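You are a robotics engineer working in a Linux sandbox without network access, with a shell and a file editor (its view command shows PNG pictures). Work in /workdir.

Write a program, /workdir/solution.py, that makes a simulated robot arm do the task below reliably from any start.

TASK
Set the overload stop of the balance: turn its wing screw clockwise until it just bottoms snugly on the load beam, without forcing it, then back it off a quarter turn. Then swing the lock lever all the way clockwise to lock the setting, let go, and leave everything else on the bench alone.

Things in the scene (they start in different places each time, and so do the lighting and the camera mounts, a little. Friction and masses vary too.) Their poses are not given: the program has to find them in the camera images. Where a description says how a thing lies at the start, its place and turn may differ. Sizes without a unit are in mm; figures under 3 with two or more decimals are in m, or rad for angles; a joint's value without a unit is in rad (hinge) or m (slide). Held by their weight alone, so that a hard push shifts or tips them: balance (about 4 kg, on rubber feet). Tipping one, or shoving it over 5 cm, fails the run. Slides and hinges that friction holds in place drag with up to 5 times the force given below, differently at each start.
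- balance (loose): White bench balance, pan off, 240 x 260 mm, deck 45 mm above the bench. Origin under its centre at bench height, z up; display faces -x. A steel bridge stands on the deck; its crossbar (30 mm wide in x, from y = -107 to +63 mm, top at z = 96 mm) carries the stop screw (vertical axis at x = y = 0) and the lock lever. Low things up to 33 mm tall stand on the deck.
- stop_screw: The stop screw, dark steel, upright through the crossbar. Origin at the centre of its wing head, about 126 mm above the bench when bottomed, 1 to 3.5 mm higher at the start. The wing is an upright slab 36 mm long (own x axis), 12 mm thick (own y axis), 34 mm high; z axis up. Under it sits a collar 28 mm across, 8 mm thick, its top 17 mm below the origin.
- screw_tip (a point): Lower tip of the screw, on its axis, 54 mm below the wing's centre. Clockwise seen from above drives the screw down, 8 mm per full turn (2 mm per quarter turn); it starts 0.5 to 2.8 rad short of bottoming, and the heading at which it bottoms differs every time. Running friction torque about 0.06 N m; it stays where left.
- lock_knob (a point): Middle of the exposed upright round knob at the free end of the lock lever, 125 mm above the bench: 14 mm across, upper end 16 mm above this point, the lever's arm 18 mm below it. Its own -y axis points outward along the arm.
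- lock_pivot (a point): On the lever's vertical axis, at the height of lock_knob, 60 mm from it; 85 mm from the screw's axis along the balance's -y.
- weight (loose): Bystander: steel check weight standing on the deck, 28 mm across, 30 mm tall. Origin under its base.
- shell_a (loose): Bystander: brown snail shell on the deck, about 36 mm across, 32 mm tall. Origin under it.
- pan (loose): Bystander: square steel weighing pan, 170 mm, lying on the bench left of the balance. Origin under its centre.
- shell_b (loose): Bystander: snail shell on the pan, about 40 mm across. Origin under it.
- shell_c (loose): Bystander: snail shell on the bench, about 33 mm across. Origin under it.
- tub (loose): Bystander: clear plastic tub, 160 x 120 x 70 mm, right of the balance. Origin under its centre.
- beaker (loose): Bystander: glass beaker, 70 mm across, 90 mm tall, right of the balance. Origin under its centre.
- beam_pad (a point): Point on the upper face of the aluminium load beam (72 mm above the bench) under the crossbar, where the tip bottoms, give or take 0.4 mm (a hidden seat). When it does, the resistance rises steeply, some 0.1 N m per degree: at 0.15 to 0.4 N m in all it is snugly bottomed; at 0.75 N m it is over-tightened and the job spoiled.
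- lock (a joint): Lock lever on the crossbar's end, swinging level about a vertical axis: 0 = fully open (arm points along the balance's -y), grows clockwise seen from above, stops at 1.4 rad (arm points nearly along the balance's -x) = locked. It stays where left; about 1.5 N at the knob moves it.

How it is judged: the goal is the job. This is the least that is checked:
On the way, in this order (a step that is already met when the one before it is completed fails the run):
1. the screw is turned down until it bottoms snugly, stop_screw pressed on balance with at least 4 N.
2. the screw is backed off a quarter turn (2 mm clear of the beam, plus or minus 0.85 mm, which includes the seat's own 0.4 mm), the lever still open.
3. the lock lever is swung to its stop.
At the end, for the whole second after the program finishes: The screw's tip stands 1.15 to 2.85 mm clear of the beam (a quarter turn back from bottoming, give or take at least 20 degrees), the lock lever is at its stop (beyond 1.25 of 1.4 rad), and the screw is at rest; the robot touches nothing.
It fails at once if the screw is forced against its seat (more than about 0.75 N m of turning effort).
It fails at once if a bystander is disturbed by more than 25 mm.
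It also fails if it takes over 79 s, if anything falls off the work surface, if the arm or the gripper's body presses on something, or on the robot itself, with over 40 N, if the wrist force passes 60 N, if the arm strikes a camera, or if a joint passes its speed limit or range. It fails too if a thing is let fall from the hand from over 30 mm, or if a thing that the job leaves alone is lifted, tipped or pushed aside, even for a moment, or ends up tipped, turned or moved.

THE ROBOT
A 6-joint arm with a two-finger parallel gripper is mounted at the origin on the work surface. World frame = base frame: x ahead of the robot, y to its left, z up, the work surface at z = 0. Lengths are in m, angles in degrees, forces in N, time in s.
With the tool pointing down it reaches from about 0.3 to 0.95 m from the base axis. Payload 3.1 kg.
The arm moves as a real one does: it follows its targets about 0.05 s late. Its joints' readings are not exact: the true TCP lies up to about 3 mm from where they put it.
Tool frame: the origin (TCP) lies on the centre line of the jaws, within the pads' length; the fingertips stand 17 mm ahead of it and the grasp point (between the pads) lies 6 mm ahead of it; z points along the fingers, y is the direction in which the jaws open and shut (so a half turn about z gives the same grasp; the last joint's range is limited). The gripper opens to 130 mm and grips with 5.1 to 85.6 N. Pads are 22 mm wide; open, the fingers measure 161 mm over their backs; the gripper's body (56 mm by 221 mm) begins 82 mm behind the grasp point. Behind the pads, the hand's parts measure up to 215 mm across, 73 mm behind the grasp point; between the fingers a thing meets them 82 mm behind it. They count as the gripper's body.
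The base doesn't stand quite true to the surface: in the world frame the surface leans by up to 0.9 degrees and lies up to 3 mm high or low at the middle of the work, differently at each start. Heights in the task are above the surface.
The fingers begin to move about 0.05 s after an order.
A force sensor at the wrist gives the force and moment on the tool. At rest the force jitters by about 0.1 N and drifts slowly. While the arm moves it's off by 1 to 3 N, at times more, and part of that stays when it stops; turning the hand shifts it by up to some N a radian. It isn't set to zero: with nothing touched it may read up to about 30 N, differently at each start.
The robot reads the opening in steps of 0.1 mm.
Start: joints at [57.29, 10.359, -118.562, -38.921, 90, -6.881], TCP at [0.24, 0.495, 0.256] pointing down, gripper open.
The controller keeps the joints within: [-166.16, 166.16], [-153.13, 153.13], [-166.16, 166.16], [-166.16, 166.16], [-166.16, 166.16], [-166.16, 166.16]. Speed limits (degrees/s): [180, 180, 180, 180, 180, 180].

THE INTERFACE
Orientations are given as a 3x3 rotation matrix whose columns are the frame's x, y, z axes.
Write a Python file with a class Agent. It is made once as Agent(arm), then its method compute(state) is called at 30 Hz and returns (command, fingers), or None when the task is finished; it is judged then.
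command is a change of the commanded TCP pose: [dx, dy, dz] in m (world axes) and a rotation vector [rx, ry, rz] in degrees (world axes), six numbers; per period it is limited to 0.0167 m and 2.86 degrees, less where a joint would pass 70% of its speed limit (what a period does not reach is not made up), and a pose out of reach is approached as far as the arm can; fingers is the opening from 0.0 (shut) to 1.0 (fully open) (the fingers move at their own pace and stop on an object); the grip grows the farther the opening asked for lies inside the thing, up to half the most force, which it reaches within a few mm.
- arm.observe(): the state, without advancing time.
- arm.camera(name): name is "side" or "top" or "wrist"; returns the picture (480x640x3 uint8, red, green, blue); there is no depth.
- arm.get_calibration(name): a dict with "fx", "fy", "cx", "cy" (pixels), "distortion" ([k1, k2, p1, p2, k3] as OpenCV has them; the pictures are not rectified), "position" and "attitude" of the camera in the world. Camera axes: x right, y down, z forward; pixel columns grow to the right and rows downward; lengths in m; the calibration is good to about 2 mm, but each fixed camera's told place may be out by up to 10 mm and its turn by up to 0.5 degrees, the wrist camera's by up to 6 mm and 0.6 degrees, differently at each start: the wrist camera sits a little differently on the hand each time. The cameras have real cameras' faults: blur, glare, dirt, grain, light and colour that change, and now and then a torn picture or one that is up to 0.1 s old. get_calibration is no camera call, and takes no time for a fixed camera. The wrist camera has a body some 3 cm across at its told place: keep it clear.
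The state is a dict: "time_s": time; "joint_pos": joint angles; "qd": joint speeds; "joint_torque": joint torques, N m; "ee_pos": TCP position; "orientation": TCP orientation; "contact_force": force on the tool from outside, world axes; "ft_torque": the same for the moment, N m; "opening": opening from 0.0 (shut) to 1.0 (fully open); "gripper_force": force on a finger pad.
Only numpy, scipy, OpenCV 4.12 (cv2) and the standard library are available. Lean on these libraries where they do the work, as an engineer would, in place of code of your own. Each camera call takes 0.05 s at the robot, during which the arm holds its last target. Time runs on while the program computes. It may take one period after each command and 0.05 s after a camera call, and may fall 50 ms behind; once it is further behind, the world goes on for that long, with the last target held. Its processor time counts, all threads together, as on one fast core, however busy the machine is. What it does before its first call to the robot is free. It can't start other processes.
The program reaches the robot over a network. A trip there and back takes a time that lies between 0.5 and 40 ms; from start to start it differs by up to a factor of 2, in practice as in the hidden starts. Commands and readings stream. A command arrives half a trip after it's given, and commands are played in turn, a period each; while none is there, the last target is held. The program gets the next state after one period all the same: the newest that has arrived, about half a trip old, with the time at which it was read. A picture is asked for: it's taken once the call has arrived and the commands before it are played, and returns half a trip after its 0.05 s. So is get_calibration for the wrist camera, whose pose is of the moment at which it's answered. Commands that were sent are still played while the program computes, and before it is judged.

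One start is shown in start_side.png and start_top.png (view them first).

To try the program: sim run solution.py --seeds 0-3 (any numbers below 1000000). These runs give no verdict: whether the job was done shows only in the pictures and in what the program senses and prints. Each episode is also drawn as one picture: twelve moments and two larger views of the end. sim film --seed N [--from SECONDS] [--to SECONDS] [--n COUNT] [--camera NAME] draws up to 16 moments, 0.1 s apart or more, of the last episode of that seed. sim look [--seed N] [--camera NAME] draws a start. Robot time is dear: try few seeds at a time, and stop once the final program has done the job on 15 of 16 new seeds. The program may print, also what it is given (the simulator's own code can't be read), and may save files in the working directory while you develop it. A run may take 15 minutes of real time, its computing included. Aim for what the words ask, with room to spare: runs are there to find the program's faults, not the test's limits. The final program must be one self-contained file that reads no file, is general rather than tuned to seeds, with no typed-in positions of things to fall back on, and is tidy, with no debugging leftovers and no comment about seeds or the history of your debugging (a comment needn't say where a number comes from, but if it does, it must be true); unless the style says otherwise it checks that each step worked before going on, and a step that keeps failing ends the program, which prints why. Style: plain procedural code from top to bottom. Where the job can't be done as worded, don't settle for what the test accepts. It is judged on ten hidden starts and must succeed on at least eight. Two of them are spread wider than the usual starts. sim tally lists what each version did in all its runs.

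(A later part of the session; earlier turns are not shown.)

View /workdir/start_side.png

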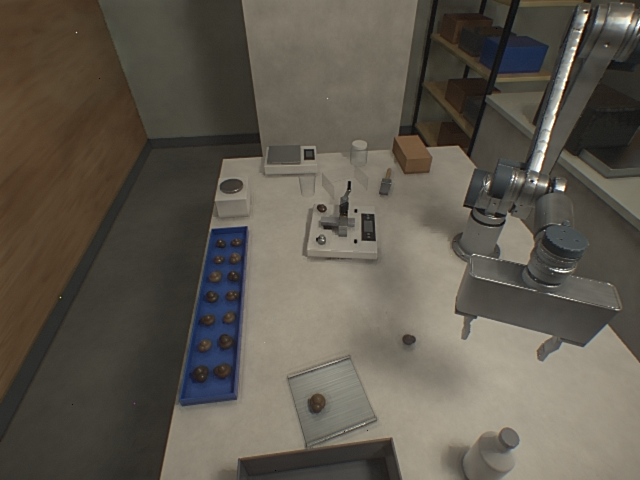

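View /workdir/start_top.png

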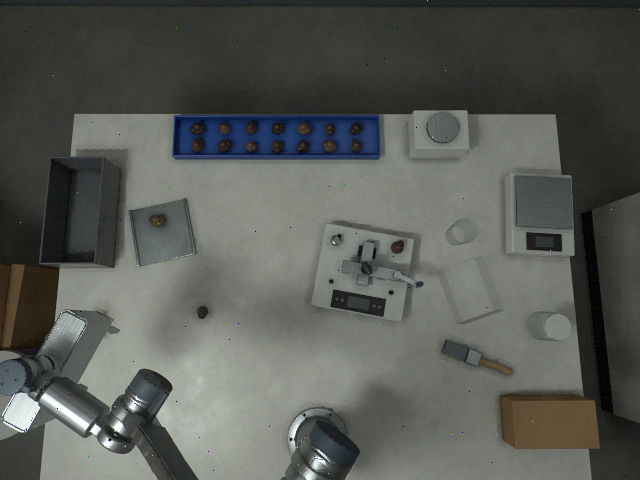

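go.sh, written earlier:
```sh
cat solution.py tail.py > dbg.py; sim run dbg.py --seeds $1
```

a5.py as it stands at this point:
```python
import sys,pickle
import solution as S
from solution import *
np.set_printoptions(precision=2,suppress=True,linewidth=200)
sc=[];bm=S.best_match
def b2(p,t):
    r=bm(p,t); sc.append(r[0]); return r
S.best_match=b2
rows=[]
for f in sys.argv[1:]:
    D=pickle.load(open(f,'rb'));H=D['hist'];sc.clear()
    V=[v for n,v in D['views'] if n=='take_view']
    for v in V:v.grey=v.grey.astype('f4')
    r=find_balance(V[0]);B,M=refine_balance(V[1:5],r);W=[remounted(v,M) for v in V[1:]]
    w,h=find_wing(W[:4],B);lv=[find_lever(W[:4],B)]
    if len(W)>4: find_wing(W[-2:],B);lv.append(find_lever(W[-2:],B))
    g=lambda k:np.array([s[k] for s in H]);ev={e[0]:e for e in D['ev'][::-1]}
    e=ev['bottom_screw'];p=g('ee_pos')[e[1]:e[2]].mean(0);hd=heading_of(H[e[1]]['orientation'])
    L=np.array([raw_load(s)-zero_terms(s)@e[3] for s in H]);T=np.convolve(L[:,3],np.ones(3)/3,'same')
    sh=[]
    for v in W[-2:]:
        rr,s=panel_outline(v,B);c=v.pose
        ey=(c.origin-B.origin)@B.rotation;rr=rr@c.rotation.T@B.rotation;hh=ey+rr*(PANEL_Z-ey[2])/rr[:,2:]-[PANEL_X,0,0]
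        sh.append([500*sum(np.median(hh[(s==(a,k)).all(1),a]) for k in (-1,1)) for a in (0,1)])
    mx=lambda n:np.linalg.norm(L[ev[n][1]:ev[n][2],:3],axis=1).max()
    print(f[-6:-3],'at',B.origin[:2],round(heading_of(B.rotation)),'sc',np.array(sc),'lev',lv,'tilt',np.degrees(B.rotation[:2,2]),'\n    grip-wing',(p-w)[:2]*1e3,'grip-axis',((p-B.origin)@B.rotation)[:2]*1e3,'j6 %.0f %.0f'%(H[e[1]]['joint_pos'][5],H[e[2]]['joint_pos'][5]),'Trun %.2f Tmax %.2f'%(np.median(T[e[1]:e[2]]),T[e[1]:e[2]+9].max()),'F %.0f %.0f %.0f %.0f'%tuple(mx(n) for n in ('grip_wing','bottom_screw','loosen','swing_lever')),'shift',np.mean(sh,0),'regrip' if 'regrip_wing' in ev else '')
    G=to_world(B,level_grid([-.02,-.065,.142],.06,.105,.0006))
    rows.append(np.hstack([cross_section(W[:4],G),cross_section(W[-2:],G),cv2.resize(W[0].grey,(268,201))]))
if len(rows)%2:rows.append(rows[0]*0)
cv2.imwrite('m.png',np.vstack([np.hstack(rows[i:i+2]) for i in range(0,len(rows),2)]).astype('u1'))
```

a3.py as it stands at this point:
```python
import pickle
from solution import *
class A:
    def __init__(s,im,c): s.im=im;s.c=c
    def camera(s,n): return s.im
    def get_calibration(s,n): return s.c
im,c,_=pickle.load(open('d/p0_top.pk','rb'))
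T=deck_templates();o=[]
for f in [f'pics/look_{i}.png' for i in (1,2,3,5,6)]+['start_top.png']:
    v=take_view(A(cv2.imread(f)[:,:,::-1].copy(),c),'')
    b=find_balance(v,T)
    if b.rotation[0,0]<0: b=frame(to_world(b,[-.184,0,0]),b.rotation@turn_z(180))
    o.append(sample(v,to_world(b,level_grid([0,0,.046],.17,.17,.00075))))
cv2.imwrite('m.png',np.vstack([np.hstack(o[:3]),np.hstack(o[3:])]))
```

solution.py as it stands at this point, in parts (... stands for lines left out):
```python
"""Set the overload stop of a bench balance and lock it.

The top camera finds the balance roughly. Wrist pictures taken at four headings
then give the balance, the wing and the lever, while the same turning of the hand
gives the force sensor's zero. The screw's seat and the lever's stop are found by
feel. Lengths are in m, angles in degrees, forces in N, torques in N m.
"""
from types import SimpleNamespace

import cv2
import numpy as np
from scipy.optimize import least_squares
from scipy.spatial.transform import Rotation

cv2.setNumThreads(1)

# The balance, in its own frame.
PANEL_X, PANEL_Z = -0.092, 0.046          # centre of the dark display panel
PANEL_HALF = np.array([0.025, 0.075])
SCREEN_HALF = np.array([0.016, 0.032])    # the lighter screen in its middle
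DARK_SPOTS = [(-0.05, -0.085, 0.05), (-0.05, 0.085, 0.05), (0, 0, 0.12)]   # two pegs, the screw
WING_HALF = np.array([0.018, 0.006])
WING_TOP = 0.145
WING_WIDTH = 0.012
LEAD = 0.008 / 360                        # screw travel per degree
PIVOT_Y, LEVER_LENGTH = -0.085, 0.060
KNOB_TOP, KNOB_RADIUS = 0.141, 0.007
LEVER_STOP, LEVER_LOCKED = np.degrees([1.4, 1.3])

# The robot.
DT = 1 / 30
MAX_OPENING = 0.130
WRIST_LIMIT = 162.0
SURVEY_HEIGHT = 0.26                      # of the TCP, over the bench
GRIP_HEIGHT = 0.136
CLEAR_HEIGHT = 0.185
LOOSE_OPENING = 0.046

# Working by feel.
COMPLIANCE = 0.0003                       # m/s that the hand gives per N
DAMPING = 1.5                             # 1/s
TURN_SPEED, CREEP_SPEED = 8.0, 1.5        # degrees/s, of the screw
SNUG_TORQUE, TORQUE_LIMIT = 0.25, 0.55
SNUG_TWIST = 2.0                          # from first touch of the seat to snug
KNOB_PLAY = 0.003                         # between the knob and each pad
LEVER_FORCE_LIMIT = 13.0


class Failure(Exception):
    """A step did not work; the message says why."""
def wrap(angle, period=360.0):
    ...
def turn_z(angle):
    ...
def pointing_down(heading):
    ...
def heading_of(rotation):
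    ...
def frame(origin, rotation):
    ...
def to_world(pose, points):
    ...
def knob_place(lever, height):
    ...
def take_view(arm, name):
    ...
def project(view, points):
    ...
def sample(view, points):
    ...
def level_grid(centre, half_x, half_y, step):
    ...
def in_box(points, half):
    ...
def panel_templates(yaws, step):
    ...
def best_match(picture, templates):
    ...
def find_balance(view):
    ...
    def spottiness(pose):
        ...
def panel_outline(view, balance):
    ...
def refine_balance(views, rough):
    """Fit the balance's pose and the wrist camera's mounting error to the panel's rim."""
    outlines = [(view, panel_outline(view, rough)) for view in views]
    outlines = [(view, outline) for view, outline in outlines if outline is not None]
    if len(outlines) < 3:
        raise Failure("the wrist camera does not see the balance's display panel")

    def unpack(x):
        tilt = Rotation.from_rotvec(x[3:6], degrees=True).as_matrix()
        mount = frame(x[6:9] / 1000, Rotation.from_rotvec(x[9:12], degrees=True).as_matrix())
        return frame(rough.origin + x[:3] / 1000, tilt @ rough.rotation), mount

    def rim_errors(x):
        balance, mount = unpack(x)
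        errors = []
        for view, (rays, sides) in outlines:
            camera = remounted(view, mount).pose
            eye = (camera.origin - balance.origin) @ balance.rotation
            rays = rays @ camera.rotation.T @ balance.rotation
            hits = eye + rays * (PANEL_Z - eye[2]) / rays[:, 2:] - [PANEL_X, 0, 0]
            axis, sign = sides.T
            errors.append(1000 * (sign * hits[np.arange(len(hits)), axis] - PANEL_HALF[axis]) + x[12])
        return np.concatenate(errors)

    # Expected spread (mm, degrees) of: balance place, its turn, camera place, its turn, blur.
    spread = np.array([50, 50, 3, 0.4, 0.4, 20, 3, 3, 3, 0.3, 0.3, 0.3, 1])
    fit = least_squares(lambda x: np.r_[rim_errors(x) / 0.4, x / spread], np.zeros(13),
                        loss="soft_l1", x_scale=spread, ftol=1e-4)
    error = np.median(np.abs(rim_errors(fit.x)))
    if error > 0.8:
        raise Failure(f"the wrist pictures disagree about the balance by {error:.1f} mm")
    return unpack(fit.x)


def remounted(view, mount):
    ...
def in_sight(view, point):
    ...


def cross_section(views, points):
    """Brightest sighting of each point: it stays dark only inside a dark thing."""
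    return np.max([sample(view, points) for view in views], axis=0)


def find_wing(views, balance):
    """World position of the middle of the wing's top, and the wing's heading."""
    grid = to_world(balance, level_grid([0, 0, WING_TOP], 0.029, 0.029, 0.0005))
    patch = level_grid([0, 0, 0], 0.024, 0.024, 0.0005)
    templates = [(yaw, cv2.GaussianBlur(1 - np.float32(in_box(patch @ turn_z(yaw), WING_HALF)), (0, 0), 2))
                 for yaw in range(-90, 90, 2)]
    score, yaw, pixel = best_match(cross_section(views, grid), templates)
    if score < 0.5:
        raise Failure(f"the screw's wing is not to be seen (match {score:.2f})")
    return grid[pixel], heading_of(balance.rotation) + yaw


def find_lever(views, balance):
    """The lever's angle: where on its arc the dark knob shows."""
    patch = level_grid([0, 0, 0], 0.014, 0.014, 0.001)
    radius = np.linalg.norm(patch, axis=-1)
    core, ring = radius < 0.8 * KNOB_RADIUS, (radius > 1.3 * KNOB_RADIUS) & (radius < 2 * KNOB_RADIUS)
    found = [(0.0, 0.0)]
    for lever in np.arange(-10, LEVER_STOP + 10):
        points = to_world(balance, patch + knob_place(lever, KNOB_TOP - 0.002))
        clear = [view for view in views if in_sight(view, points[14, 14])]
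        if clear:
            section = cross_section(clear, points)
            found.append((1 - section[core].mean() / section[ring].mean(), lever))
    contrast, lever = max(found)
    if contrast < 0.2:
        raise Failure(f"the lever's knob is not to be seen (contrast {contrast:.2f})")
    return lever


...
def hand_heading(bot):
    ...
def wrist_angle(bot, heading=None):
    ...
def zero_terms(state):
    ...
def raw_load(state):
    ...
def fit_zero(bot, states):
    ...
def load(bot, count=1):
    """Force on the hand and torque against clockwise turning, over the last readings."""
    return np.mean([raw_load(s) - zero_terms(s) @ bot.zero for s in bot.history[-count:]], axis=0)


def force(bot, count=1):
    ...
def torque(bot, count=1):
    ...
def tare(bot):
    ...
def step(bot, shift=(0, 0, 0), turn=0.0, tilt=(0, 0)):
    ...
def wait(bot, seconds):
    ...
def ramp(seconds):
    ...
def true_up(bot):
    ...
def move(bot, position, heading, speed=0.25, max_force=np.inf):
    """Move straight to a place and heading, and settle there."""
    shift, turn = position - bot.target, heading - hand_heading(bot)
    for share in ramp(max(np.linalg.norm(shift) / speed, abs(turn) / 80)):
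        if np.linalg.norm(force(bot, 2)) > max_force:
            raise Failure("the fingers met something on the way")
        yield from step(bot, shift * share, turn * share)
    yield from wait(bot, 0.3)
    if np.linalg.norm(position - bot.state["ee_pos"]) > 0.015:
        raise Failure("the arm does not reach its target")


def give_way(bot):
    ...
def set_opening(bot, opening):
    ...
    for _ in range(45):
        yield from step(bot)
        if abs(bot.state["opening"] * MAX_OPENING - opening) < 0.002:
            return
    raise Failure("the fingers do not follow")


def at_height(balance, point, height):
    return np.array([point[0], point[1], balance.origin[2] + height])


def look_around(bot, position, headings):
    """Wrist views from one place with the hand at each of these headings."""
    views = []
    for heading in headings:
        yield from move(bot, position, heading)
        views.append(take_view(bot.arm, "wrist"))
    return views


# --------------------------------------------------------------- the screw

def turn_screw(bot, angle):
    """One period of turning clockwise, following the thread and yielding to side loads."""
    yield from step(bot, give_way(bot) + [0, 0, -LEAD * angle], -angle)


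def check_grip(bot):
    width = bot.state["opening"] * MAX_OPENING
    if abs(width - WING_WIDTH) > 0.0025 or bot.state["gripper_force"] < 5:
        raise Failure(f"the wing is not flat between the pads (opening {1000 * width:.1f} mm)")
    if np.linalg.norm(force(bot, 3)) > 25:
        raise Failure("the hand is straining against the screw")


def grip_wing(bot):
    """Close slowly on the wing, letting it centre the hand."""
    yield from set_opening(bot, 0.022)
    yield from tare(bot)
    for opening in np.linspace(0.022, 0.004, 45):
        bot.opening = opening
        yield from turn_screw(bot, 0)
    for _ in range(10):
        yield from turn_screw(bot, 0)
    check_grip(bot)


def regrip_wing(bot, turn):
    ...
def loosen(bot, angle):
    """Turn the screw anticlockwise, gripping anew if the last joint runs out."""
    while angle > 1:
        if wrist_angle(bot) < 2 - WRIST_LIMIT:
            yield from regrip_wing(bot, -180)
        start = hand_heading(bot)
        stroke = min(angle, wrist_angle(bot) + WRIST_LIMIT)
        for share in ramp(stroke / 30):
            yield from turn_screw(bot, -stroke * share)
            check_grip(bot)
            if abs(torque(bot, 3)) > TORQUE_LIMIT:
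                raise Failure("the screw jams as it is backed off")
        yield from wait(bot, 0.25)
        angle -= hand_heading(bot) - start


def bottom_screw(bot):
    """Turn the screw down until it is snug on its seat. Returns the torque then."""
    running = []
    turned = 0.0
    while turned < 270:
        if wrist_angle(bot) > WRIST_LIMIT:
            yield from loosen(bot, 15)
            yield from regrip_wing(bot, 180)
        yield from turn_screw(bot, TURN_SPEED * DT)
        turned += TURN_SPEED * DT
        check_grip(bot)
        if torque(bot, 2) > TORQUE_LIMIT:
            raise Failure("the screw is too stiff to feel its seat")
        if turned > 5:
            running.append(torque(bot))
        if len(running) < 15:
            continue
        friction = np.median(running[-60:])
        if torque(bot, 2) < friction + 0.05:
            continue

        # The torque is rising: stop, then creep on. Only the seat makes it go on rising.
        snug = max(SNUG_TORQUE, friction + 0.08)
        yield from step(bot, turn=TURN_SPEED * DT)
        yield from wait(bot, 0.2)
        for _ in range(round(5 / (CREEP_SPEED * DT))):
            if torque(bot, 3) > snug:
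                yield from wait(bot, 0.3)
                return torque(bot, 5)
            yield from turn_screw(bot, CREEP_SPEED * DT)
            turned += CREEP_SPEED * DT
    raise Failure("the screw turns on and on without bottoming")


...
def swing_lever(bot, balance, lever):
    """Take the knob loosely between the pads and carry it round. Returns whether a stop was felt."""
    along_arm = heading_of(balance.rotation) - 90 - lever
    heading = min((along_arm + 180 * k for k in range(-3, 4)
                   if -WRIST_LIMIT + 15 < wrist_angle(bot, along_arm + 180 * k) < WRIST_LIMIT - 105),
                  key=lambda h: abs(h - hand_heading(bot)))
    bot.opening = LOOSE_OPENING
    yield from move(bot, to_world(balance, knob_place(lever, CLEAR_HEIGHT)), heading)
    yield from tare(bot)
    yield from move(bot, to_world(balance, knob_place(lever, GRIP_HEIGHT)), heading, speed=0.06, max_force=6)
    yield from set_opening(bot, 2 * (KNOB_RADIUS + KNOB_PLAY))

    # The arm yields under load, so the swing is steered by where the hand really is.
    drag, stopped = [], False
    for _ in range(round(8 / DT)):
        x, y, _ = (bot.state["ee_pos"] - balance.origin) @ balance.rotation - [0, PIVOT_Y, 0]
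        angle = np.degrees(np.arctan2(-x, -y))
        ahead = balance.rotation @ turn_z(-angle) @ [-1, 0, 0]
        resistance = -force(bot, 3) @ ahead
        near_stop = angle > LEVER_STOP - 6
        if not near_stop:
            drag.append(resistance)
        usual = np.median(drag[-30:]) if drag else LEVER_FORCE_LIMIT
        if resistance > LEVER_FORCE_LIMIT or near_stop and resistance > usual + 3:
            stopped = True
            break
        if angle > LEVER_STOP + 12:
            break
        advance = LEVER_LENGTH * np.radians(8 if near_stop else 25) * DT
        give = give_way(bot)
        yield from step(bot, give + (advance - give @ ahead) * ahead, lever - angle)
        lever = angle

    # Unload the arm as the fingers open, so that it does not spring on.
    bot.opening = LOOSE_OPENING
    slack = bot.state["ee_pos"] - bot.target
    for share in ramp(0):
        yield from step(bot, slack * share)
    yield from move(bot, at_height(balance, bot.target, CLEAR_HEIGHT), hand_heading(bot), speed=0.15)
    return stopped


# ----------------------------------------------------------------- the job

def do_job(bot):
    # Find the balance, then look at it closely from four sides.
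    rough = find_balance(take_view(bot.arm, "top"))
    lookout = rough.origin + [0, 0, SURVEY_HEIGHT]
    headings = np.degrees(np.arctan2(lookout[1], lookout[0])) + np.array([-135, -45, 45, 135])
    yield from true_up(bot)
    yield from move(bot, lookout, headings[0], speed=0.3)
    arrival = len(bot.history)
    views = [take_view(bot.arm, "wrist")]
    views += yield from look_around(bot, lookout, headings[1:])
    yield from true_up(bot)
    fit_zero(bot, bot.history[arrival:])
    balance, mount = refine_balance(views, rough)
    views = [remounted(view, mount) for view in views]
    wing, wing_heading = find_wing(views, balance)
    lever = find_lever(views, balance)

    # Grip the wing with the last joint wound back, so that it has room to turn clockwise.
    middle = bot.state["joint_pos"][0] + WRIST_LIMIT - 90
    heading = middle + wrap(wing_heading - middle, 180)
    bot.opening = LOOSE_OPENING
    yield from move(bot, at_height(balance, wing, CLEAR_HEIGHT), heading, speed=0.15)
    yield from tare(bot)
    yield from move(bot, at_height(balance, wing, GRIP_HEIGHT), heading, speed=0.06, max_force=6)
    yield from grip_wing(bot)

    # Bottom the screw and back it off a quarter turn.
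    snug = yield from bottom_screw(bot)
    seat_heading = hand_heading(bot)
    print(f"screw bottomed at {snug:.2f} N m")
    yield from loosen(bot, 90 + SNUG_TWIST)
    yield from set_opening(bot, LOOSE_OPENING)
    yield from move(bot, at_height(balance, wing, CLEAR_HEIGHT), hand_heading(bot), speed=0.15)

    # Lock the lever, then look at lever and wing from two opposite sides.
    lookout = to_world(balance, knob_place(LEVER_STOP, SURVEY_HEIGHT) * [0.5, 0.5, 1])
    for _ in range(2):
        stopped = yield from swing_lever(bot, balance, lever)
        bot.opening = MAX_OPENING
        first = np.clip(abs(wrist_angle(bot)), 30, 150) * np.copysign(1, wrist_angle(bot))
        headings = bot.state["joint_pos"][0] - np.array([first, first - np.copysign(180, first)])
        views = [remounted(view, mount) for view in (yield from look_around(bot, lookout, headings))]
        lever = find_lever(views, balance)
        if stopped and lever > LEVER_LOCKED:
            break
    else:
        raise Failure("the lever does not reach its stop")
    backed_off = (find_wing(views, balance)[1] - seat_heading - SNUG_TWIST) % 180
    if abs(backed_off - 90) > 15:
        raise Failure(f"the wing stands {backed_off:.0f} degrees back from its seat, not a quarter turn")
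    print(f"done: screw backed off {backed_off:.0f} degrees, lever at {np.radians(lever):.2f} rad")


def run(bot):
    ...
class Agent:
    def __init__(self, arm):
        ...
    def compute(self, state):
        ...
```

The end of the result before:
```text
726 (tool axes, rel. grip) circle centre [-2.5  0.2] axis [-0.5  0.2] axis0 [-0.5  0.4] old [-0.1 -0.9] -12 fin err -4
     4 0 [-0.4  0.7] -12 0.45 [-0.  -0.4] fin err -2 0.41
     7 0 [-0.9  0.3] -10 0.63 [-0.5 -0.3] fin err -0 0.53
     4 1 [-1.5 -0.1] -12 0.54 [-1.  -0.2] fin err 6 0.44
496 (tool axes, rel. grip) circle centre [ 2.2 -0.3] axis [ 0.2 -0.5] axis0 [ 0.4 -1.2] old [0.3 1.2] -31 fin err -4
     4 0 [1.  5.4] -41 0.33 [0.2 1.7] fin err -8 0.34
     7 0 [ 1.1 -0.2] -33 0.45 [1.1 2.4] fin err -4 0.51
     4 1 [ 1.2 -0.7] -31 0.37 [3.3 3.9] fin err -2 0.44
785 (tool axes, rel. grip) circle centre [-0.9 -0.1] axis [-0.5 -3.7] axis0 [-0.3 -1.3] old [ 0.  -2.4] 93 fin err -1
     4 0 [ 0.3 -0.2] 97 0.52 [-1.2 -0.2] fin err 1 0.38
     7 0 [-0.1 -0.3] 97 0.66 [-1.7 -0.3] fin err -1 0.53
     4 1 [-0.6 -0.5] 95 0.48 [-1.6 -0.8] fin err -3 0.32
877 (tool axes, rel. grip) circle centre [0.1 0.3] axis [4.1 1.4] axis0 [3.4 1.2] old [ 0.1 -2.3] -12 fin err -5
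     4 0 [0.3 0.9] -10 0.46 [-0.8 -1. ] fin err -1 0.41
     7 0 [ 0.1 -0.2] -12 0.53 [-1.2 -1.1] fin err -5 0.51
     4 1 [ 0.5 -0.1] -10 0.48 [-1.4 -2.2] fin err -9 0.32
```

```bash
cd /workdir; python3 - <<'E'
s=open('solution.py').read()
def sub(a,b,new):
    global s
    i=s.index(a);j=s.index(b,i);s=s[:i]+new+s[j:]
def rep(a,b):
    global s
    assert a in s,a
    s=s.replace(a,b)
rep('-0.092, 0.046 ','-0.091, 0.046 ')
sub('    def unpack','    def rim_errors','''    def unpack(x):
        mount = frame(x[4:7] / 1000, Rotation.from_rotvec(x[7:10], degrees=True).as_matrix())
        return frame(rough.origin + x[:3] / 1000, turn_z(x[3]) @ rough.rotation), mount

''')
rep('x[12])','x[10])');rep('np.zeros(13)','np.zeros(11)');rep('3, 0.4, 0.4, 20,','3, 20,')
rep('if error > 0.8','if error > 1.0')
sub('def find_wing','def find_lever','''def find_wing(views, balance):
    """World position of the middle of the wing's top, and the wing's heading."""
    def edges(picture):
        return cv2.GaussianBlur(picture, (0, 0), 1.5) - cv2.GaussianBlur(picture, (0, 0), 7)

    grid = to_world(balance, level_grid([0, 0, WING_TOP], 0.030, 0.030, 0.0005))
    patch = level_grid([0, 0, 0], 0.024, 0.024, 0.0005)
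    templates = [(yaw, edges(1 - np.float32(in_box(patch @ turn_z(yaw), WING_HALF))))
                 for yaw in range(-90, 90, 2)]
    score, yaw, pixel = best_match(edges(np.log(cross_section(views, grid) + 5)), templates)
    if score < 0.2:
        raise Failure(f"the screw's wing is not to be seen (match {score:.2f})")
    return grid[pixel], heading_of(balance.rotation) + yaw


''')
rep('if contrast < 0.2','if contrast < 0.12')
rep('''over the last readings."""
    return np.mean(''','''the median of the last readings."""
    return np.median(''')
rep('np.linalg.norm(force(bot, 2)) > max_force','np.linalg.norm(force(bot, 3)) > max_force')
sub('    for opening in np.linspace(0.022','    check_grip(bot)\n\n\ndef regrip','''    while bot.opening > GRIP_OPENING:
        bot.opening -= 0.0003 * max(1 - np.linalg.norm(force(bot)) / 5, 0.3)
        yield from turn_screw(bot, 0)
    for _ in range(5):
        yield from turn_screw(bot, 0)
''')
rep('"""Close slowly on the wing, letting it centre the hand."""','"""Close on the wing, the more slowly the harder it pushes the hand to its centre."""')
rep('set_opening(bot, 0.022)','set_opening(bot, WING_WIDTH + 0.009)')
rep('LOOSE_OPENING = 0.046','LOOSE_OPENING, GRIP_OPENING = 0.046, 0.006')
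rep('''        if len(running) < 15:
            continue
        friction = np.median(running[-60:])
''','''        friction = np.median(running[-60:]) if len(running) >= 15 else MAX_FRICTION
''')
rep('SNUG_TWIST = 2.0 ','MAX_FRICTION = 0.3                        # of the running screw, assumed until it is felt\nSNUG_TWIST = 2.0 ')
rep('''    lever = find_lever(views, balance)

    # Grip''','''    balance.origin[:2] = wing[:2]
    lever = find_lever(views, balance)

    # Grip''')
open('solution.py','w').write(s)
E
sed -i "s/'tilt',np.degrees(B.rotation\[:2,2\]),/'z',round(B.origin[2]*1e3,1),/" a5.py
python3 a5.py $(ls -tr d/run*|tail -4); bash go.sh 4-9;  python3 a5.py $(ls -tr d/run*|tail -6)
```

View /workdir/m.png

```text
726 at [ 0.59 -0.1 ] -22 sc [0.92 0.96 0.92 0.96 0.97 0.63 0.53 0.93 0.95] lev [np.float64(7.0), np.float64(80.0)] z 0.2 
    grip-wing [-0.17 -1.54] grip-axis [ 0.91 -1.99] j6 -4 87 Trun 0.06 Tmax 0.25 F 2 9 8 10 shift [0.09 0.17] 
496 at [ 0.55 -0.01] -19 sc [0.94 0.93 0.93 0.95 0.95 0.45 0.51 0.96 0.95] lev [np.float64(16.0), np.float64(80.0)] z -1.1 
    grip-wing [-0.87 -1.55] grip-axis [ 0.18 -2.75] j6 -157 -70 Trun 0.07 Tmax 0.28 F 6 8 8 12 shift [ 0.05 -0.01] 
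785 at [0.61 0.19] 21 sc [0.94 0.95 0.92 0.95 0.96 0.6  0.47 0.92 0.96] lev [np.float64(2.0), np.float64(80.0)] z -1.3 
    grip-wing [-0.09 -0.42] grip-axis [0.77 0.14] j6 -82 -11 Trun 0.06 Tmax 0.27 F 20 9 10 12 shift [-0.35  0.51] 
877 at [ 0.61 -0.03] 4 sc [0.82 0.8  0.89 0.92 0.82 0.53 0.51 0.9  0.8 ] lev [np.float64(4.0), np.float64(82.0)] z -0.7 
    grip-wing [0.05 0.51] grip-axis [-2.42  0.  ] j6 3 120 Trun 0.06 Tmax 0.26 F 4 5 12 11 shift [-0.05  0.21] 
seed 4: ran (51.77 s, 0.33 s of it while the program computed)
  peaks (forces smoothed over 0.04 s; joint_speed as a share of its limit): {'wrist_N': 12.54, 'joint_speed': 0.45}
  printed:
    screw bottomed at 0.25 N m
    done: screw backed off 95 degrees, lever at 1.41 rad
    d/run_17807536696265_77.pk
seed 5: ran (56.48 s, 0.35 s of it while the program computed)
  peaks (forces smoothed over 0.04 s; joint_speed as a share of its limit): {'wrist_N': 9.47, 'joint_speed': 0.52}
  printed:
    screw bottomed at 0.27 N m
    done: screw backed off 98 degrees, lever at 1.38 rad
    d/run_17815024974188_570.pk
seed 6: ran (51.96 s, 0.33 s of it while the program computed)
  peaks (forces smoothed over 0.04 s; joint_speed as a share of its limit): {'wrist_N': 10.74, 'joint_speed': 0.45}
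  printed:
    screw bottomed at 0.26 N m
    done: screw backed off 83 degrees, lever at 1.41 rad
    d/run_17811033140859_566.pk
seed 7: ran (46.6 s, 0.31 s of it while the program computed)
  peaks (forces smoothed over 0.04 s; joint_speed as a share of its limit): {'wrist_N': 9.28, 'joint_speed': 0.56}
  printed:
    screw bottomed at 0.27 N m
    done: screw backed off 92 degrees, lever at 1.41 rad
    d/run_17802216045847_203.pk
seed 8: ran (53.83 s, 0.32 s of it while the program computed)
  peaks (forces smoothed over 0.04 s; joint_speed as a share of its limit): {'wrist_N': 10.77, 'joint_speed': 0.5}
  printed:
    screw bottomed at 0.26 N m
    done: screw backed off 82 degrees, lever at 1.43 rad
    d/run_17888941509193_664.pk
seed 9: ran (50.77 s, 0.33 s of it while the program computed)
  peaks (forces smoothed over 0.04 s; joint_speed as a share of its limit): {'wrist_N': 10.18, 'joint_speed': 0.45}
  printed:
    screw bottomed at 0.26 N m
    done: screw backed off 88 degrees, lever at 1.41 rad
    d/run_17888731526739_606.pk
seed 4 drawn, picture: /workdir/pics/film_12_4.png
seed 5 drawn, picture: /workdir/pics/film_12_5.png
seed 6 drawn, picture: /workdir/pics/film_12_6.png
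seed 7 drawn, picture: /workdir/pics/film_12_7.png
seed 8 drawn, picture: /workdir/pics/film_12_8.png
seed 9 drawn, picture: /workdir/pics/film_12_9.png
6 run
203 at [0.58 0.19] -12 sc [0.76 0.86 0.88 0.87 0.85 0.66 0.43 0.86 0.82] lev [np.float64(6.0), np.float64(80.0)] z 1.4 
    grip-wing [0.6  0.65] grip-axis [-1.55 -1.24] j6 12 82 Trun 0.06 Tmax 0.27 F 5 6 6 10 shift [-0.71  0.24] 
_77 at [ 0.59 -0.03] -19 sc [0.96 0.95 0.94 0.95 0.96 0.59 0.54 0.96 0.96] lev [np.float64(11.0), np.float64(82.0)] z -2.1 
    grip-wing [ 0.29 -0.36] grip-axis [-0.61  0.75] j6 -92 26 Trun 0.06 Tmax 0.26 F 6 5 13 12 shift [-0.5   0.25] 
566 at [0.52 0.05] -6 sc [0.95 0.97 0.95 0.95 0.96 0.65 0.4  0.95 0.96] lev [np.float64(6.0), np.float64(81.0)] z 2.8 
    grip-wing [-1.8  -1.96] grip-axis [-0.1  -2.13] j6 -156 -35 Trun 0.08 Tmax 0.27 F 4 6 8 11 shift [-0.19  0.16] 
570 at [0.57 0.15] -10 sc [0.95 0.94 0.93 0.94 0.95 0.55 0.41 0.88 0.96] lev [np.float64(2.0), np.float64(79.0)] z -0.6 
    grip-wing [-0.22 -1.62] grip-axis [ 0.06 -2.14] j6 -28 112 Trun 0.05 Tmax 0.28 F 4 6 7 10 shift [-0.13  0.08] 
606 at [ 0.61 -0.03] 13 sc [0.95 0.95 0.92 0.95 0.95 0.64 0.42 0.94 0.94] lev [np.float64(10.0), np.float64(81.0)] z -0.1 
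    grip-wing [-0.62 -0.11] grip-axis [-0.63  0.03] j6 -112 1 Trun 0.06 Tmax 0.27 F 9 5 6 11 shift [-0.18  0.19] 
664 at [0.61 0.24] 13 sc [0.97 0.96 0.96 0.93 0.96 0.57 0.61 0.96 0.97] lev [np.float64(4.0), np.float64(82.0)] z -1.3 
    grip-wing [0.5  0.08] grip-axis [-0.5  -0.03] j6 -41 94 Trun 0.06 Tmax 0.27 F 1 6 8 11 shift [0.22 0.01]
```

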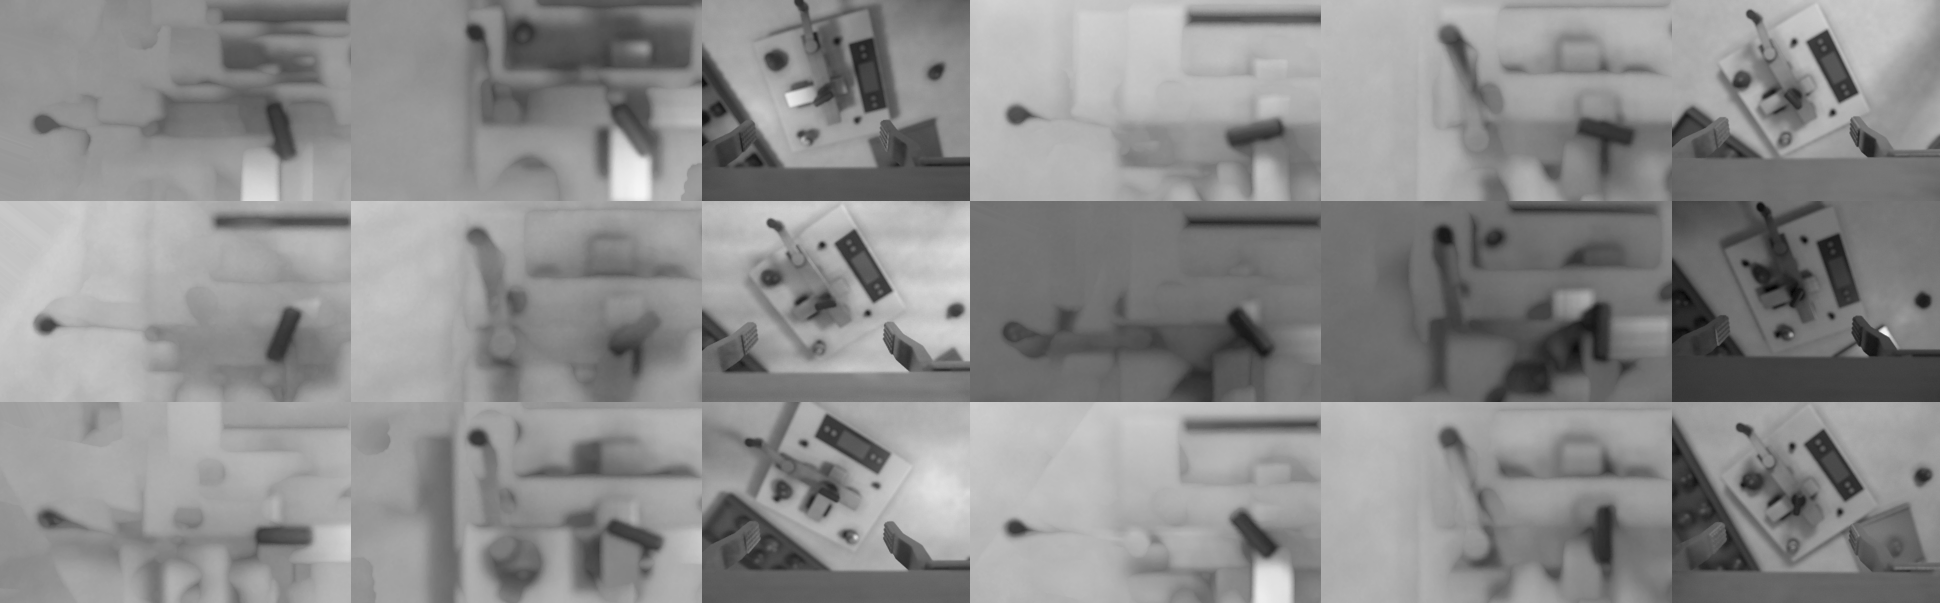

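```bash
cd /workdir; cat > a7.py <<'E'
import sys,pickle,copy
import solution as S
from solution import *
np.set_printoptions(precision=1,suppress=True,linewidth=200)
def mk(kind):
    def cs(views,pts):
        a=np.sort([sample(v,pts) for v in views],0)
        if kind=='max':return a[-1]
        if kind=='top2':return np.sqrt(a[-1]*a[max(-2,-len(a))])
        if kind=='mix':return np.sqrt(a[-1]*np.exp(np.log(a+1).mean(0)))
        if kind=='mean':return np.exp(np.log(a+1).mean(0))
    return cs
res={}
for f in sys.argv[1:]:
    D=pickle.load(open(f,'rb'));H=D['hist']
    V=[v for n,v in D['views'] if n=='take_view']
    for v in V:v.grey=v.grey.astype('f4')
    S.cross_section=mk('max')
    r=find_balance(V[0]);B,M=refine_balance(V[1:5],r);W=[remounted(v,M) for v in V[1:]]
    w0,h0=find_wing(W[:4],B);l0=find_lever(W[:4],B)
    e=[e for e in D['ev'] if e[0]=='bottom_screw'][0];s=H[e[1]]
    fin=heading_of(H[[e for e in D['ev'] if e[0]=='loosen'][-1][2]]['orientation'])
    G=copy.deepcopy(W[:4]);v=G[len(res.get('max',[]))%4]
    c=np.array([[1,1,0],[1,-1,0],[-1,-1,0],[-1,1,0]])*[.018,.006,0]@turn_z(h0).T+w0
    m=np.zeros_like(v.grey);cv2.fillConvexPoly(m,np.stack(project(v,c),-1).round().astype('i4'),1);m=cv2.GaussianBlur(m,(0,0),2)
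    v.grey=v.grey*(1-m)+m*np.percentile(v.grey,70)
    for k in ('max','top2','mix','mean'):
        S.cross_section=mk(k);row=[]
        for vs,ref in ((W[:4],h0),(G,h0),(W[-2:],fin)):
            try: w,h=find_wing(vs,B);row+=[(w-s['ee_pos'])@s['orientation'][:,1]*1e3,wrap(h-ref,180)]
            except Failure: row+=[99,99]
        row+=[find_lever(W[:4],B)-l0,find_lever(W[-2:],B)]
        res.setdefault(k,[]).append(row)
for k in res: print(k);print(np.array(res[k]).T)
E
python3 a7.py $(ls -tr d/run*)
```

```text
max
[[ -0.1   0.4   0.7   0.3   0.5  -0.1   0.7   0.3   0.2  -0.2]
 [  0.    0.    0.    0.    0.    0.    0.    0.    0.    0. ]
 [  4.8   6.9  99.    0.3   5.8   7.8  -7.2  99.   99.    3.4]
 [-26.  -74.   99.   54.   24.   14.  -14.   99.   99.  -22. ]
 [  0.5  -2.2   0.4   1.1  -0.8  -0.7  -0.6   1.7   1.2   1.6]
 [ -0.   -4.4  -0.7  -4.7   1.9   5.3  -6.2   8.5  -1.5  -7.4]
 [  0.    0.    0.    0.    0.    0.    0.    0.    0.    0. ]
 [ 80.   80.   80.   82.   80.   82.   81.   79.   81.   82. ]]
top2
[[ -0.1   0.4   0.7   0.3   0.8  -0.1   0.2  -0.1   0.7   0.1]
 [ -2.    0.   -2.    2.    4.   -2.    2.    0.   -2.   -4. ]
 [  2.8  -2.7   5.4   5.3  -2.    3.   -1.3   4.9   2.7  -3.1]
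 [  0.   -4.    2.   -2.   -4.    8.   -2.  -10.    6.   14. ]
 [  0.4  -3.2   5.2   1.9   0.4  -0.8  -1.9   0.9   1.2  -0.6]
 [  6.   -6.4  35.3  -8.7  -0.1   3.3  -0.2   8.5  -1.5   4.6]
 [  0.    0.    0.    0.    0.    0.    0.    0.    0.    0. ]
 [ 80.   80.   81.   81.   80.   82.   81.   79.   81.   81. ]]
mix
[[ -0.1  -0.2   0.9   0.3   0.6   0.4   0.5   1.    0.7   0.2]
 [  0.    2.    0.    0.    2.    0.    0.    0.   -2.    0. ]
 [ -6.5  -3.2   6.9   1.3  -7.5   5.4  -4.6   4.5  -5.8  -8. ]
 [ 28.   -4.  -20.   56.  -28.   24.  -22.   -4.  -62.   22. ]
 [  0.5  -3.    0.7   1.8  -0.7  -0.8  -1.3   1.7   1.2   1.2]
 [  2.   -4.4  -0.7  -4.7   1.9   3.3  -4.2   8.5  -1.5  -7.4]
 [  0.    0.    0.    0.    0.    0.    0.    0.    0.    0. ]
 [ 80.   80.   81.   81.   80.   82.   81.   79.   81.   82. ]]
mean
[[-0.2 -0.3  1.5  0.3  0.1  0.4  0.2  3.8  0.7  0.2]
 [-2.   2.  -4.   0.   4.   0.   0.  -6.  -4.  -4. ]
 [-0.7 -2.1 -0.7  1.1 -1.1 -0.5 -1.1  3.8  2.2 -2.7]
 [-6.  -4.   0.  -2.   2.  -2.   0.  -2.  -6.   2. ]
 [ 0.4 -3.2  5.2  1.9  0.4 -0.8 -1.9  0.9  1.2 -0.6]
 [ 6.  -6.4 35.3 -8.7 -0.1  3.3 -0.2  8.5 -1.5  4.6]
 [ 0.   0.   0.   0.   0.   0.   0.   0.   0.   0. ]
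 [80.  80.  81.  81.  80.  82.  81.  79.  81.  81. ]]
```

```bash
cd /workdir; python3 - <<'E'
s=open('solution.py').read()
def rep(a,b):
    global s
    assert a in s,a
    s=s.replace(a,b)
rep('''    score, yaw, pixel = best_match(edges(np.log(cross_section(views, grid) + 5)), templates)
''','''
    def match(chosen):
        return best_match(edges(np.log(cross_section(chosen, grid) + 5)), templates)

    score, yaw, pixel = match(views)
    if score < 0.45:
        # Glare can hide the wing in one view: try without each in turn.
        retries = [match(others) for others in combinations(views, len(views) - 1)]
        score, yaw, pixel = max([(score, yaw, pixel)] + retries)
''')
rep('from types','from itertools import combinations\nfrom types')
rep('if score < 0.45:','if score < 0.45 and len(views) > 2:')
rep('''        yield from turn_screw(bot, 0)
    for _ in range(5):''','''        yield from turn_screw(bot, 0)
        if abs(torque(bot, 2)) > TORQUE_LIMIT:
            raise Failure("closing the fingers would force the screw")
    for _ in range(5):''')
rep('abs(backed_off - 90) > 15','abs(backed_off - 90) > 20')
rep('screw backed off {backed_off:.0f} degrees, lever at','the wing is seen about {backed_off:.0f} degrees back, the lever at')
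open('solution.py','w').write(s)
E
sed -i "s/for k in ('max','top2','mix','mean')/for k in ('max',)/" a7.py; python3 a7.py $(ls -tr d/run*)
# forced regrips on a known start (about 120 deg to go): once while tightening, once while backing off
cat solution.py tail.py | sed 's/middle = bot.state\["joint_pos"\]\[0\] + WRIST_LIMIT - 90/middle = bot.state["joint_pos"][0] - 70/' > dbg.py; sim run dbg.py --seeds 4
cat solution.py tail.py | sed 's/^WRIST_LIMIT = 162.0/WRIST_LIMIT = 162.0/; s/yield from loosen(bot, 90 + SNUG_TWIST)/yield from loosen(bot, 90 + SNUG_TWIST)/' > dbg.py; sim run dbg.py --seeds 10-12; python3 a5.py $(ls -tr d/run*|tail -4)
```

```text
max
[[-0.1  0.4  0.7  0.3  0.5 -0.1  0.7  0.3  0.2 -0.2]
 [ 0.   0.   0.   0.   0.   0.   0.   0.   0.   0. ]
 [-0.1  0.  -0.2  0.7  0.2  0.   0.1  0.6  1.7 -0.9]
 [-2.  -8.  -4.  -4.   4.   0.   2.   0.   0.   2. ]
 [ 0.5 -2.2  0.4  1.1 -0.8 -0.7 -0.6  1.7  1.2  1.6]
 [-0.  -4.4 -0.7 -4.7  1.9  5.3 -6.2  8.5 -1.5 -7.4]
 [ 0.   0.   0.   0.   0.   0.   0.   0.   0.   0. ]
 [80.  80.  80.  82.  80.  82.  81.  79.  81.  82. ]]
seed 4: ran (63.11 s, 0.28 s of it while the program computed)
  peaks (forces smoothed over 0.04 s; joint_speed as a share of its limit): {'wrist_N': 12.61, 'joint_speed': 0.45}
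  printed:
    screw bottomed at 0.25 N m
    done: the wing is seen about 94 degrees back, the lever at 1.41 rad
    d/run_18072646360051_77.pk
seed 4 drawn, picture: /workdir/pics/film_13_4.png
1 run
seed 10: ran (50.89 s, 0.3 s of it while the program computed)
  peaks (forces smoothed over 0.04 s; joint_speed as a share of its limit): {'wrist_N': 11.36, 'joint_speed': 0.45}
  printed:
    screw bottomed at 0.27 N m
    done: the wing is seen about 93 degrees back, the lever at 1.41 rad
    d/run_18160866855061_827.pk
seed 11: ran (51.63 s, 0.33 s of it while the program computed)
  peaks (forces smoothed over 0.04 s; joint_speed as a share of its limit): {'wrist_N': 10.19, 'joint_speed': 0.61}
  printed:
    screw bottomed at 0.26 N m
    done: the wing is seen about 91 degrees back, the lever at 1.41 rad
    d/run_18158107607756_537.pk
seed 12: ran (49.53 s, 0.32 s of it while the program computed)
  peaks (forces smoothed over 0.04 s; joint_speed as a share of its limit): {'wrist_N': 10.5, 'joint_speed': 0.45}
  printed:
    screw bottomed at 0.26 N m
    done: the wing is seen about 91 degrees back, the lever at 1.41 rad
    d/run_18158756502186_580.pk
seed 10 drawn, picture: /workdir/pics/film_16_10.png
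seed 11 drawn, picture: /workdir/pics/film_16_11.png
seed 12 drawn, picture: /workdir/pics/film_16_12.png
3 run
_77 at [ 0.59 -0.03] -19 sc [0.96 0.95 0.94 0.95 0.96 0.59 0.54 0.96 0.96] lev [np.float64(11.0), np.float64(82.0)] z -2.1 
    grip-wing [ 0.61 -0.21] grip-axis [-0.35  1.  ] j6 88 25 Trun 0.05 Tmax 0.26 F 7 11 10 8 shift [-0.55  0.3 ] regrip
537 at [ 0.43 -0.07] -22 sc [0.96 0.94 0.93 0.91 0.94 0.65 0.56 0.95 0.96] lev [np.float64(7.0), np.float64(83.0)] z -2.7 
    grip-wing [ 0.35 -0.72] grip-axis [-1.41  0.46] j6 -47 62 Trun 0.06 Tmax 0.28 F 10 7 5 11 shift [-0.07  0.03] 
580 at [0.51 0.04] -15 sc [0.8  0.87 0.94 0.94 0.87 0.68 0.55 0.93 0.82] lev [np.float64(14.0), np.float64(82.0)] z 1.8 
    grip-wing [1.3  0.64] grip-axis [-2.41  1.45] j6 -134 -20 Trun 0.07 Tmax 0.27 F 2 4 11 11 shift [-0.3   0.09] 
827 at [ 0.59 -0.09] -16 sc [0.93 0.95 0.95 0.95 0.95 0.55 0.49 0.95 0.96] lev [np.float64(4.0), np.float64(81.0)] z -2.0 
    grip-wing [0.46 0.41] grip-axis [0.33 0.02] j6 -69 40 Trun 0.06 Tmax 0.28 F 6 9 11 11 shift [-0.16  0.41]
```

```bash
cd /workdir; python3 - <<'E'
s=open('solution.py').read()
def sub(a,b,new):
    global s
    i=s.index(a);j=s.index(b,i);s=s[:i]+new+s[j:]
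def rep(a,b):
    global s
    assert a in s,a
    s=s.replace(a,b)
rep('''    while angle > 1:
        if wrist''','''    for _ in range(3):
        if wrist''')
rep('''        angle -= hand_heading(bot) - start
''','''        angle -= hand_heading(bot) - start
        if angle < 3:
            return
    raise Failure("the screw cannot be backed off")
''')
sub('def do_job','    # Grip the wing','''def survey(bot, rough, offset):
    """Look at the balance from four sides; the free turning also gives the force sensor's zero."""
    lookout = rough.origin + [0, 0, SURVEY_HEIGHT]
    headings = np.degrees(np.arctan2(lookout[1], lookout[0])) + offset + np.array([-135, -45, 45, 135])
    yield from move(bot, lookout, headings[0], speed=0.3)
    arrival = len(bot.history)
    views = [take_view(bot.arm, "wrist")]
    views += yield from look_around(bot, lookout, headings[1:])
    yield from true_up(bot)
    fit_zero(bot, bot.history[arrival:])
    balance, mount = refine_balance(views, rough)
    views = [remounted(view, mount) for view in views]
    wing, wing_heading = find_wing(views, balance)
    balance.origin[:2] = wing[:2]
    return balance, mount, wing_heading, find_lever(views, balance)


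def do_job(bot):
    # Find the balance, then look at it closely, a second time from other sides if need be.
    rough = find_balance(take_view(bot.arm, "top"))
    yield from true_up(bot)
    try:
        balance, mount, wing_heading, lever = yield from survey(bot, rough, 0)
    except Failure as failure:
        print(f"looking again: {failure}")
        balance, mount, wing_heading, lever = yield from survey(bot, rough, -20)

''')
s=s.replace('at_height(balance, wing, CLEAR_HEIGHT)','to_world(balance, [0, 0, CLEAR_HEIGHT])').replace('at_height(balance, wing, GRIP_HEIGHT)','to_world(balance, [0, 0, GRIP_HEIGHT])')
sub('def at_height','def look_around','')
rep('at_height(balance, bot.target, CLEAR_HEIGHT)','bot.target + [0, 0, CLEAR_HEIGHT - GRIP_HEIGHT]')
open('solution.py','w').write(s)
E
cat solution.py tail.py | sed 's/if wrist_angle(bot) < 2 - WRIST_LIMIT/if wrist_angle(bot) < -58/; s/stroke = min(angle, wrist_angle(bot) + WRIST_LIMIT)/stroke = min(angle, wrist_angle(bot) + 60)/; s/survey(bot, rough, 0)/survey(bot, frame(rough.origin+[0,0,0],turn_z(90)@rough.rotation), 0)/' > dbg.py; sim run dbg.py --seeds 1
mkdir -p tops; for s in $(seq 500 539); do f=$(sim look --seed $s --camera top | awk '{print $2}'); mv $f tops/$s.png; done
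cat > a8.py <<'E'
import pickle,glob
from solution import *
import solution as S
class A:
    def __init__(s,im,c): s.im=im;s.c=c
    def camera(s,n): return s.im
    def get_calibration(s,n): return s.c
_,c,_=pickle.load(open('d/p0_top.pk','rb'));o=[]
for f in sorted(glob.glob('tops/*')):
    v=take_view(A(cv2.imread(f)[:,:,::-1].copy(),c),'');b=find_balance(v)
    grid = level_grid([0.55, 0, PANEL_Z], 0.40, 0.55, 0.003);P=sample(v,grid);T=panel_templates(range(-90,90,4),.003)
    s,y,p=best_match(P,T);P[p[0]-14:p[0]+14,p[1]-30:p[1]+30]=np.median(P);s2,_,p2=best_match(P,T)
    sp=lambda pose:np.median([1-q.min()/(q.max()+1) for q in [sample(v,to_world(pose,level_grid(k,.018,.018,.002))) for k in DARK_SPOTS]])
    print(f,b.origin.round(2),round(heading_of(b.rotation)),'%.2f %.2f'%(s,s2),grid[p2][:2].round(2),'%.2f %.2f'%(sp(b),sp(frame(to_world(b,[-.182,0,0]),b.rotation@turn_z(180)))))
E
python3 a8.py
```

```text
seed 1: ran (65.14 s, 0.23 s of it while the program computed)
  peaks (forces smoothed over 0.04 s; joint_speed as a share of its limit): {'wrist_N': 10.85, 'joint_speed': 0.48}
  printed:
    looking again: the wrist camera does not see the balance's display panel
    screw bottomed at 0.27 N m
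    done: the wing is seen about 88 degrees back, the lever at 1.40 rad
    d/run_18320304895764_785.pk
seed 1 drawn, picture: /workdir/pics/film_17_1.png
1 run
tops/500.png [0.49 0.05 0.  ] -2 0.80 0.80 [ 0.21 -0.38] 0.77 0.47
tops/501.png [ 0.32 -0.37  0.  ] -10 0.77 0.77 [ 0.48 -0.01] 0.18 0.07
tops/502.png [0.61 0.04 0.  ] -2 0.81 0.79 [ 0.75 -0.33] 0.84 0.58
tops/503.png [ 0.66 -0.1   0.  ] 2 0.96 0.58 [0.27 0.29] 0.80 0.58
tops/504.png [ 0.62 -0.07  0.  ] 10 0.94 0.76 [ 0.21 -0.35] 0.82 0.49
tops/505.png [0.55 0.09 0.  ] 22 0.74 0.67 [0.41 0.09] 0.70 0.50
tops/506.png [0.56 0.06 0.  ] -10 0.95 0.69 [ 0.39 -0.18] 0.75 0.36
tops/507.png [ 0.31 -0.44  0.  ] -10 0.81 0.81 [ 0.41 -0.03] 0.20 0.16
tops/508.png [0.5  0.01 0.  ] -18 0.73 0.67 [ 0.76 -0.33] 0.82 0.58
tops/509.png [0.58 0.15 0.  ] 2 0.85 0.70 [ 0.83 -0.28] 0.83 0.69
tops/510.png [0.62 0.04 0.  ] -2 0.75 0.65 [ 0.76 -0.29] 0.86 0.56
tops/511.png [ 0.58 -0.12  0.  ] 18 0.92 0.65 [0.49 0.02] 0.80 0.37
tops/512.png [0.65 0.12 0.  ] -14 0.89 0.84 [ 0.22 -0.4 ] 0.76 0.55
tops/513.png [0.56 0.   0.  ] -2 0.84 0.78 [ 0.8  -0.38] 0.84 0.43
tops/514.png [0.52 0.13 0.  ] -2 0.81 0.78 [ 0.2  -0.37] 0.83 0.46
tops/515.png [ 0.5  -0.14  0.  ] 18 0.79 0.78 [ 0.35 -0.13] 0.51 0.37
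tops/516.png [ 0.51 -0.    0.  ] -2 0.77 0.74 [ 0.76 -0.33] 0.85 0.58
tops/517.png [ 0.48 -0.08  0.  ] -18 0.76 0.69 [ 0.78 -0.37] 0.80 0.68
tops/518.png [ 0.47 -0.03  0.  ] 10 0.79 0.75 [ 0.19 -0.44] 0.71 0.45
tops/519.png [ 0.63 -0.16  0.  ] -2 0.77 0.72 [ 0.81 -0.26] 0.68 0.49
tops/520.png [ 0.87 -0.34  0.  ] -2 0.79 0.76 [ 0.2  -0.36] 0.41 0.37
tops/521.png [ 0.52 -0.02  0.  ] -18 0.92 0.78 [0.32 0.1 ] 0.79 0.20
tops/522.png [0.48 0.11 0.  ] -14 0.76 0.74 [ 0.19 -0.4 ] 0.85 0.52
tops/523.png [0.52 0.04 0.  ] 6 0.89 0.61 [0.87 0.16] 0.71 0.30
tops/524.png [ 0.65 -0.09  0.  ] -10 0.96 0.74 [ 0.24 -0.37] 0.78 0.51
tops/525.png [ 0.51 -0.19  0.  ] -18 0.93 0.58 [ 0.41 -0.42] 0.84 0.45
tops/526.png [ 0.61 -0.16  0.  ] 14 0.86 0.79 [ 0.81 -0.39] 0.87 0.58
tops/527.png [ 0.54 -0.02  0.  ] 2 0.88 0.72 [ 0.19 -0.35] 0.83 0.47
tops/528.png [ 0.55 -0.03  0.  ] -14 0.78 0.73 [ 0.19 -0.35] 0.44 0.24
tops/529.png [ 0.11 -0.39  0.  ] 166 0.83 0.77 [ 0.44 -0.05] 0.10 0.08
tops/530.png [ 0.5  -0.03  0.  ] 2 0.95 0.74 [0.24 0.05] 0.86 0.39
tops/531.png [0.5  0.06 0.  ] 14 0.80 0.79 [ 0.23 -0.37] 0.96 0.46
tops/532.png [ 0.61 -0.16  0.  ] 18 0.76 0.69 [ 0.55 -0.02] 0.81 0.57
tops/533.png [0.56 0.1  0.  ] -10 0.74 0.69 [ 0.78 -0.38] 0.63 0.53
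tops/534.png [0.5  0.15 0.  ] 22 0.82 0.78 [0.34 0.15] 0.74 0.63
tops/535.png [ 0.56 -0.02  0.  ] 6 0.96 0.73 [ 0.25 -0.11] 0.80 0.57
tops/536.png [ 0.29 -0.39  0.  ] -6 0.80 0.76 [ 0.5  -0.04] 0.21 0.04
tops/537.png [0.47 0.16 0.  ] 2 0.93 0.78 [ 0.2  -0.44] 0.79 0.71
tops/538.png [ 0.31 -0.4   0.  ] -10 0.77 0.76 [ 0.78 -0.36] 0.22 0.05
tops/539.png [0.57 0.05 0.  ] -10 0.71 0.70 [ 0.19 -0.38] 0.66 0.50
```

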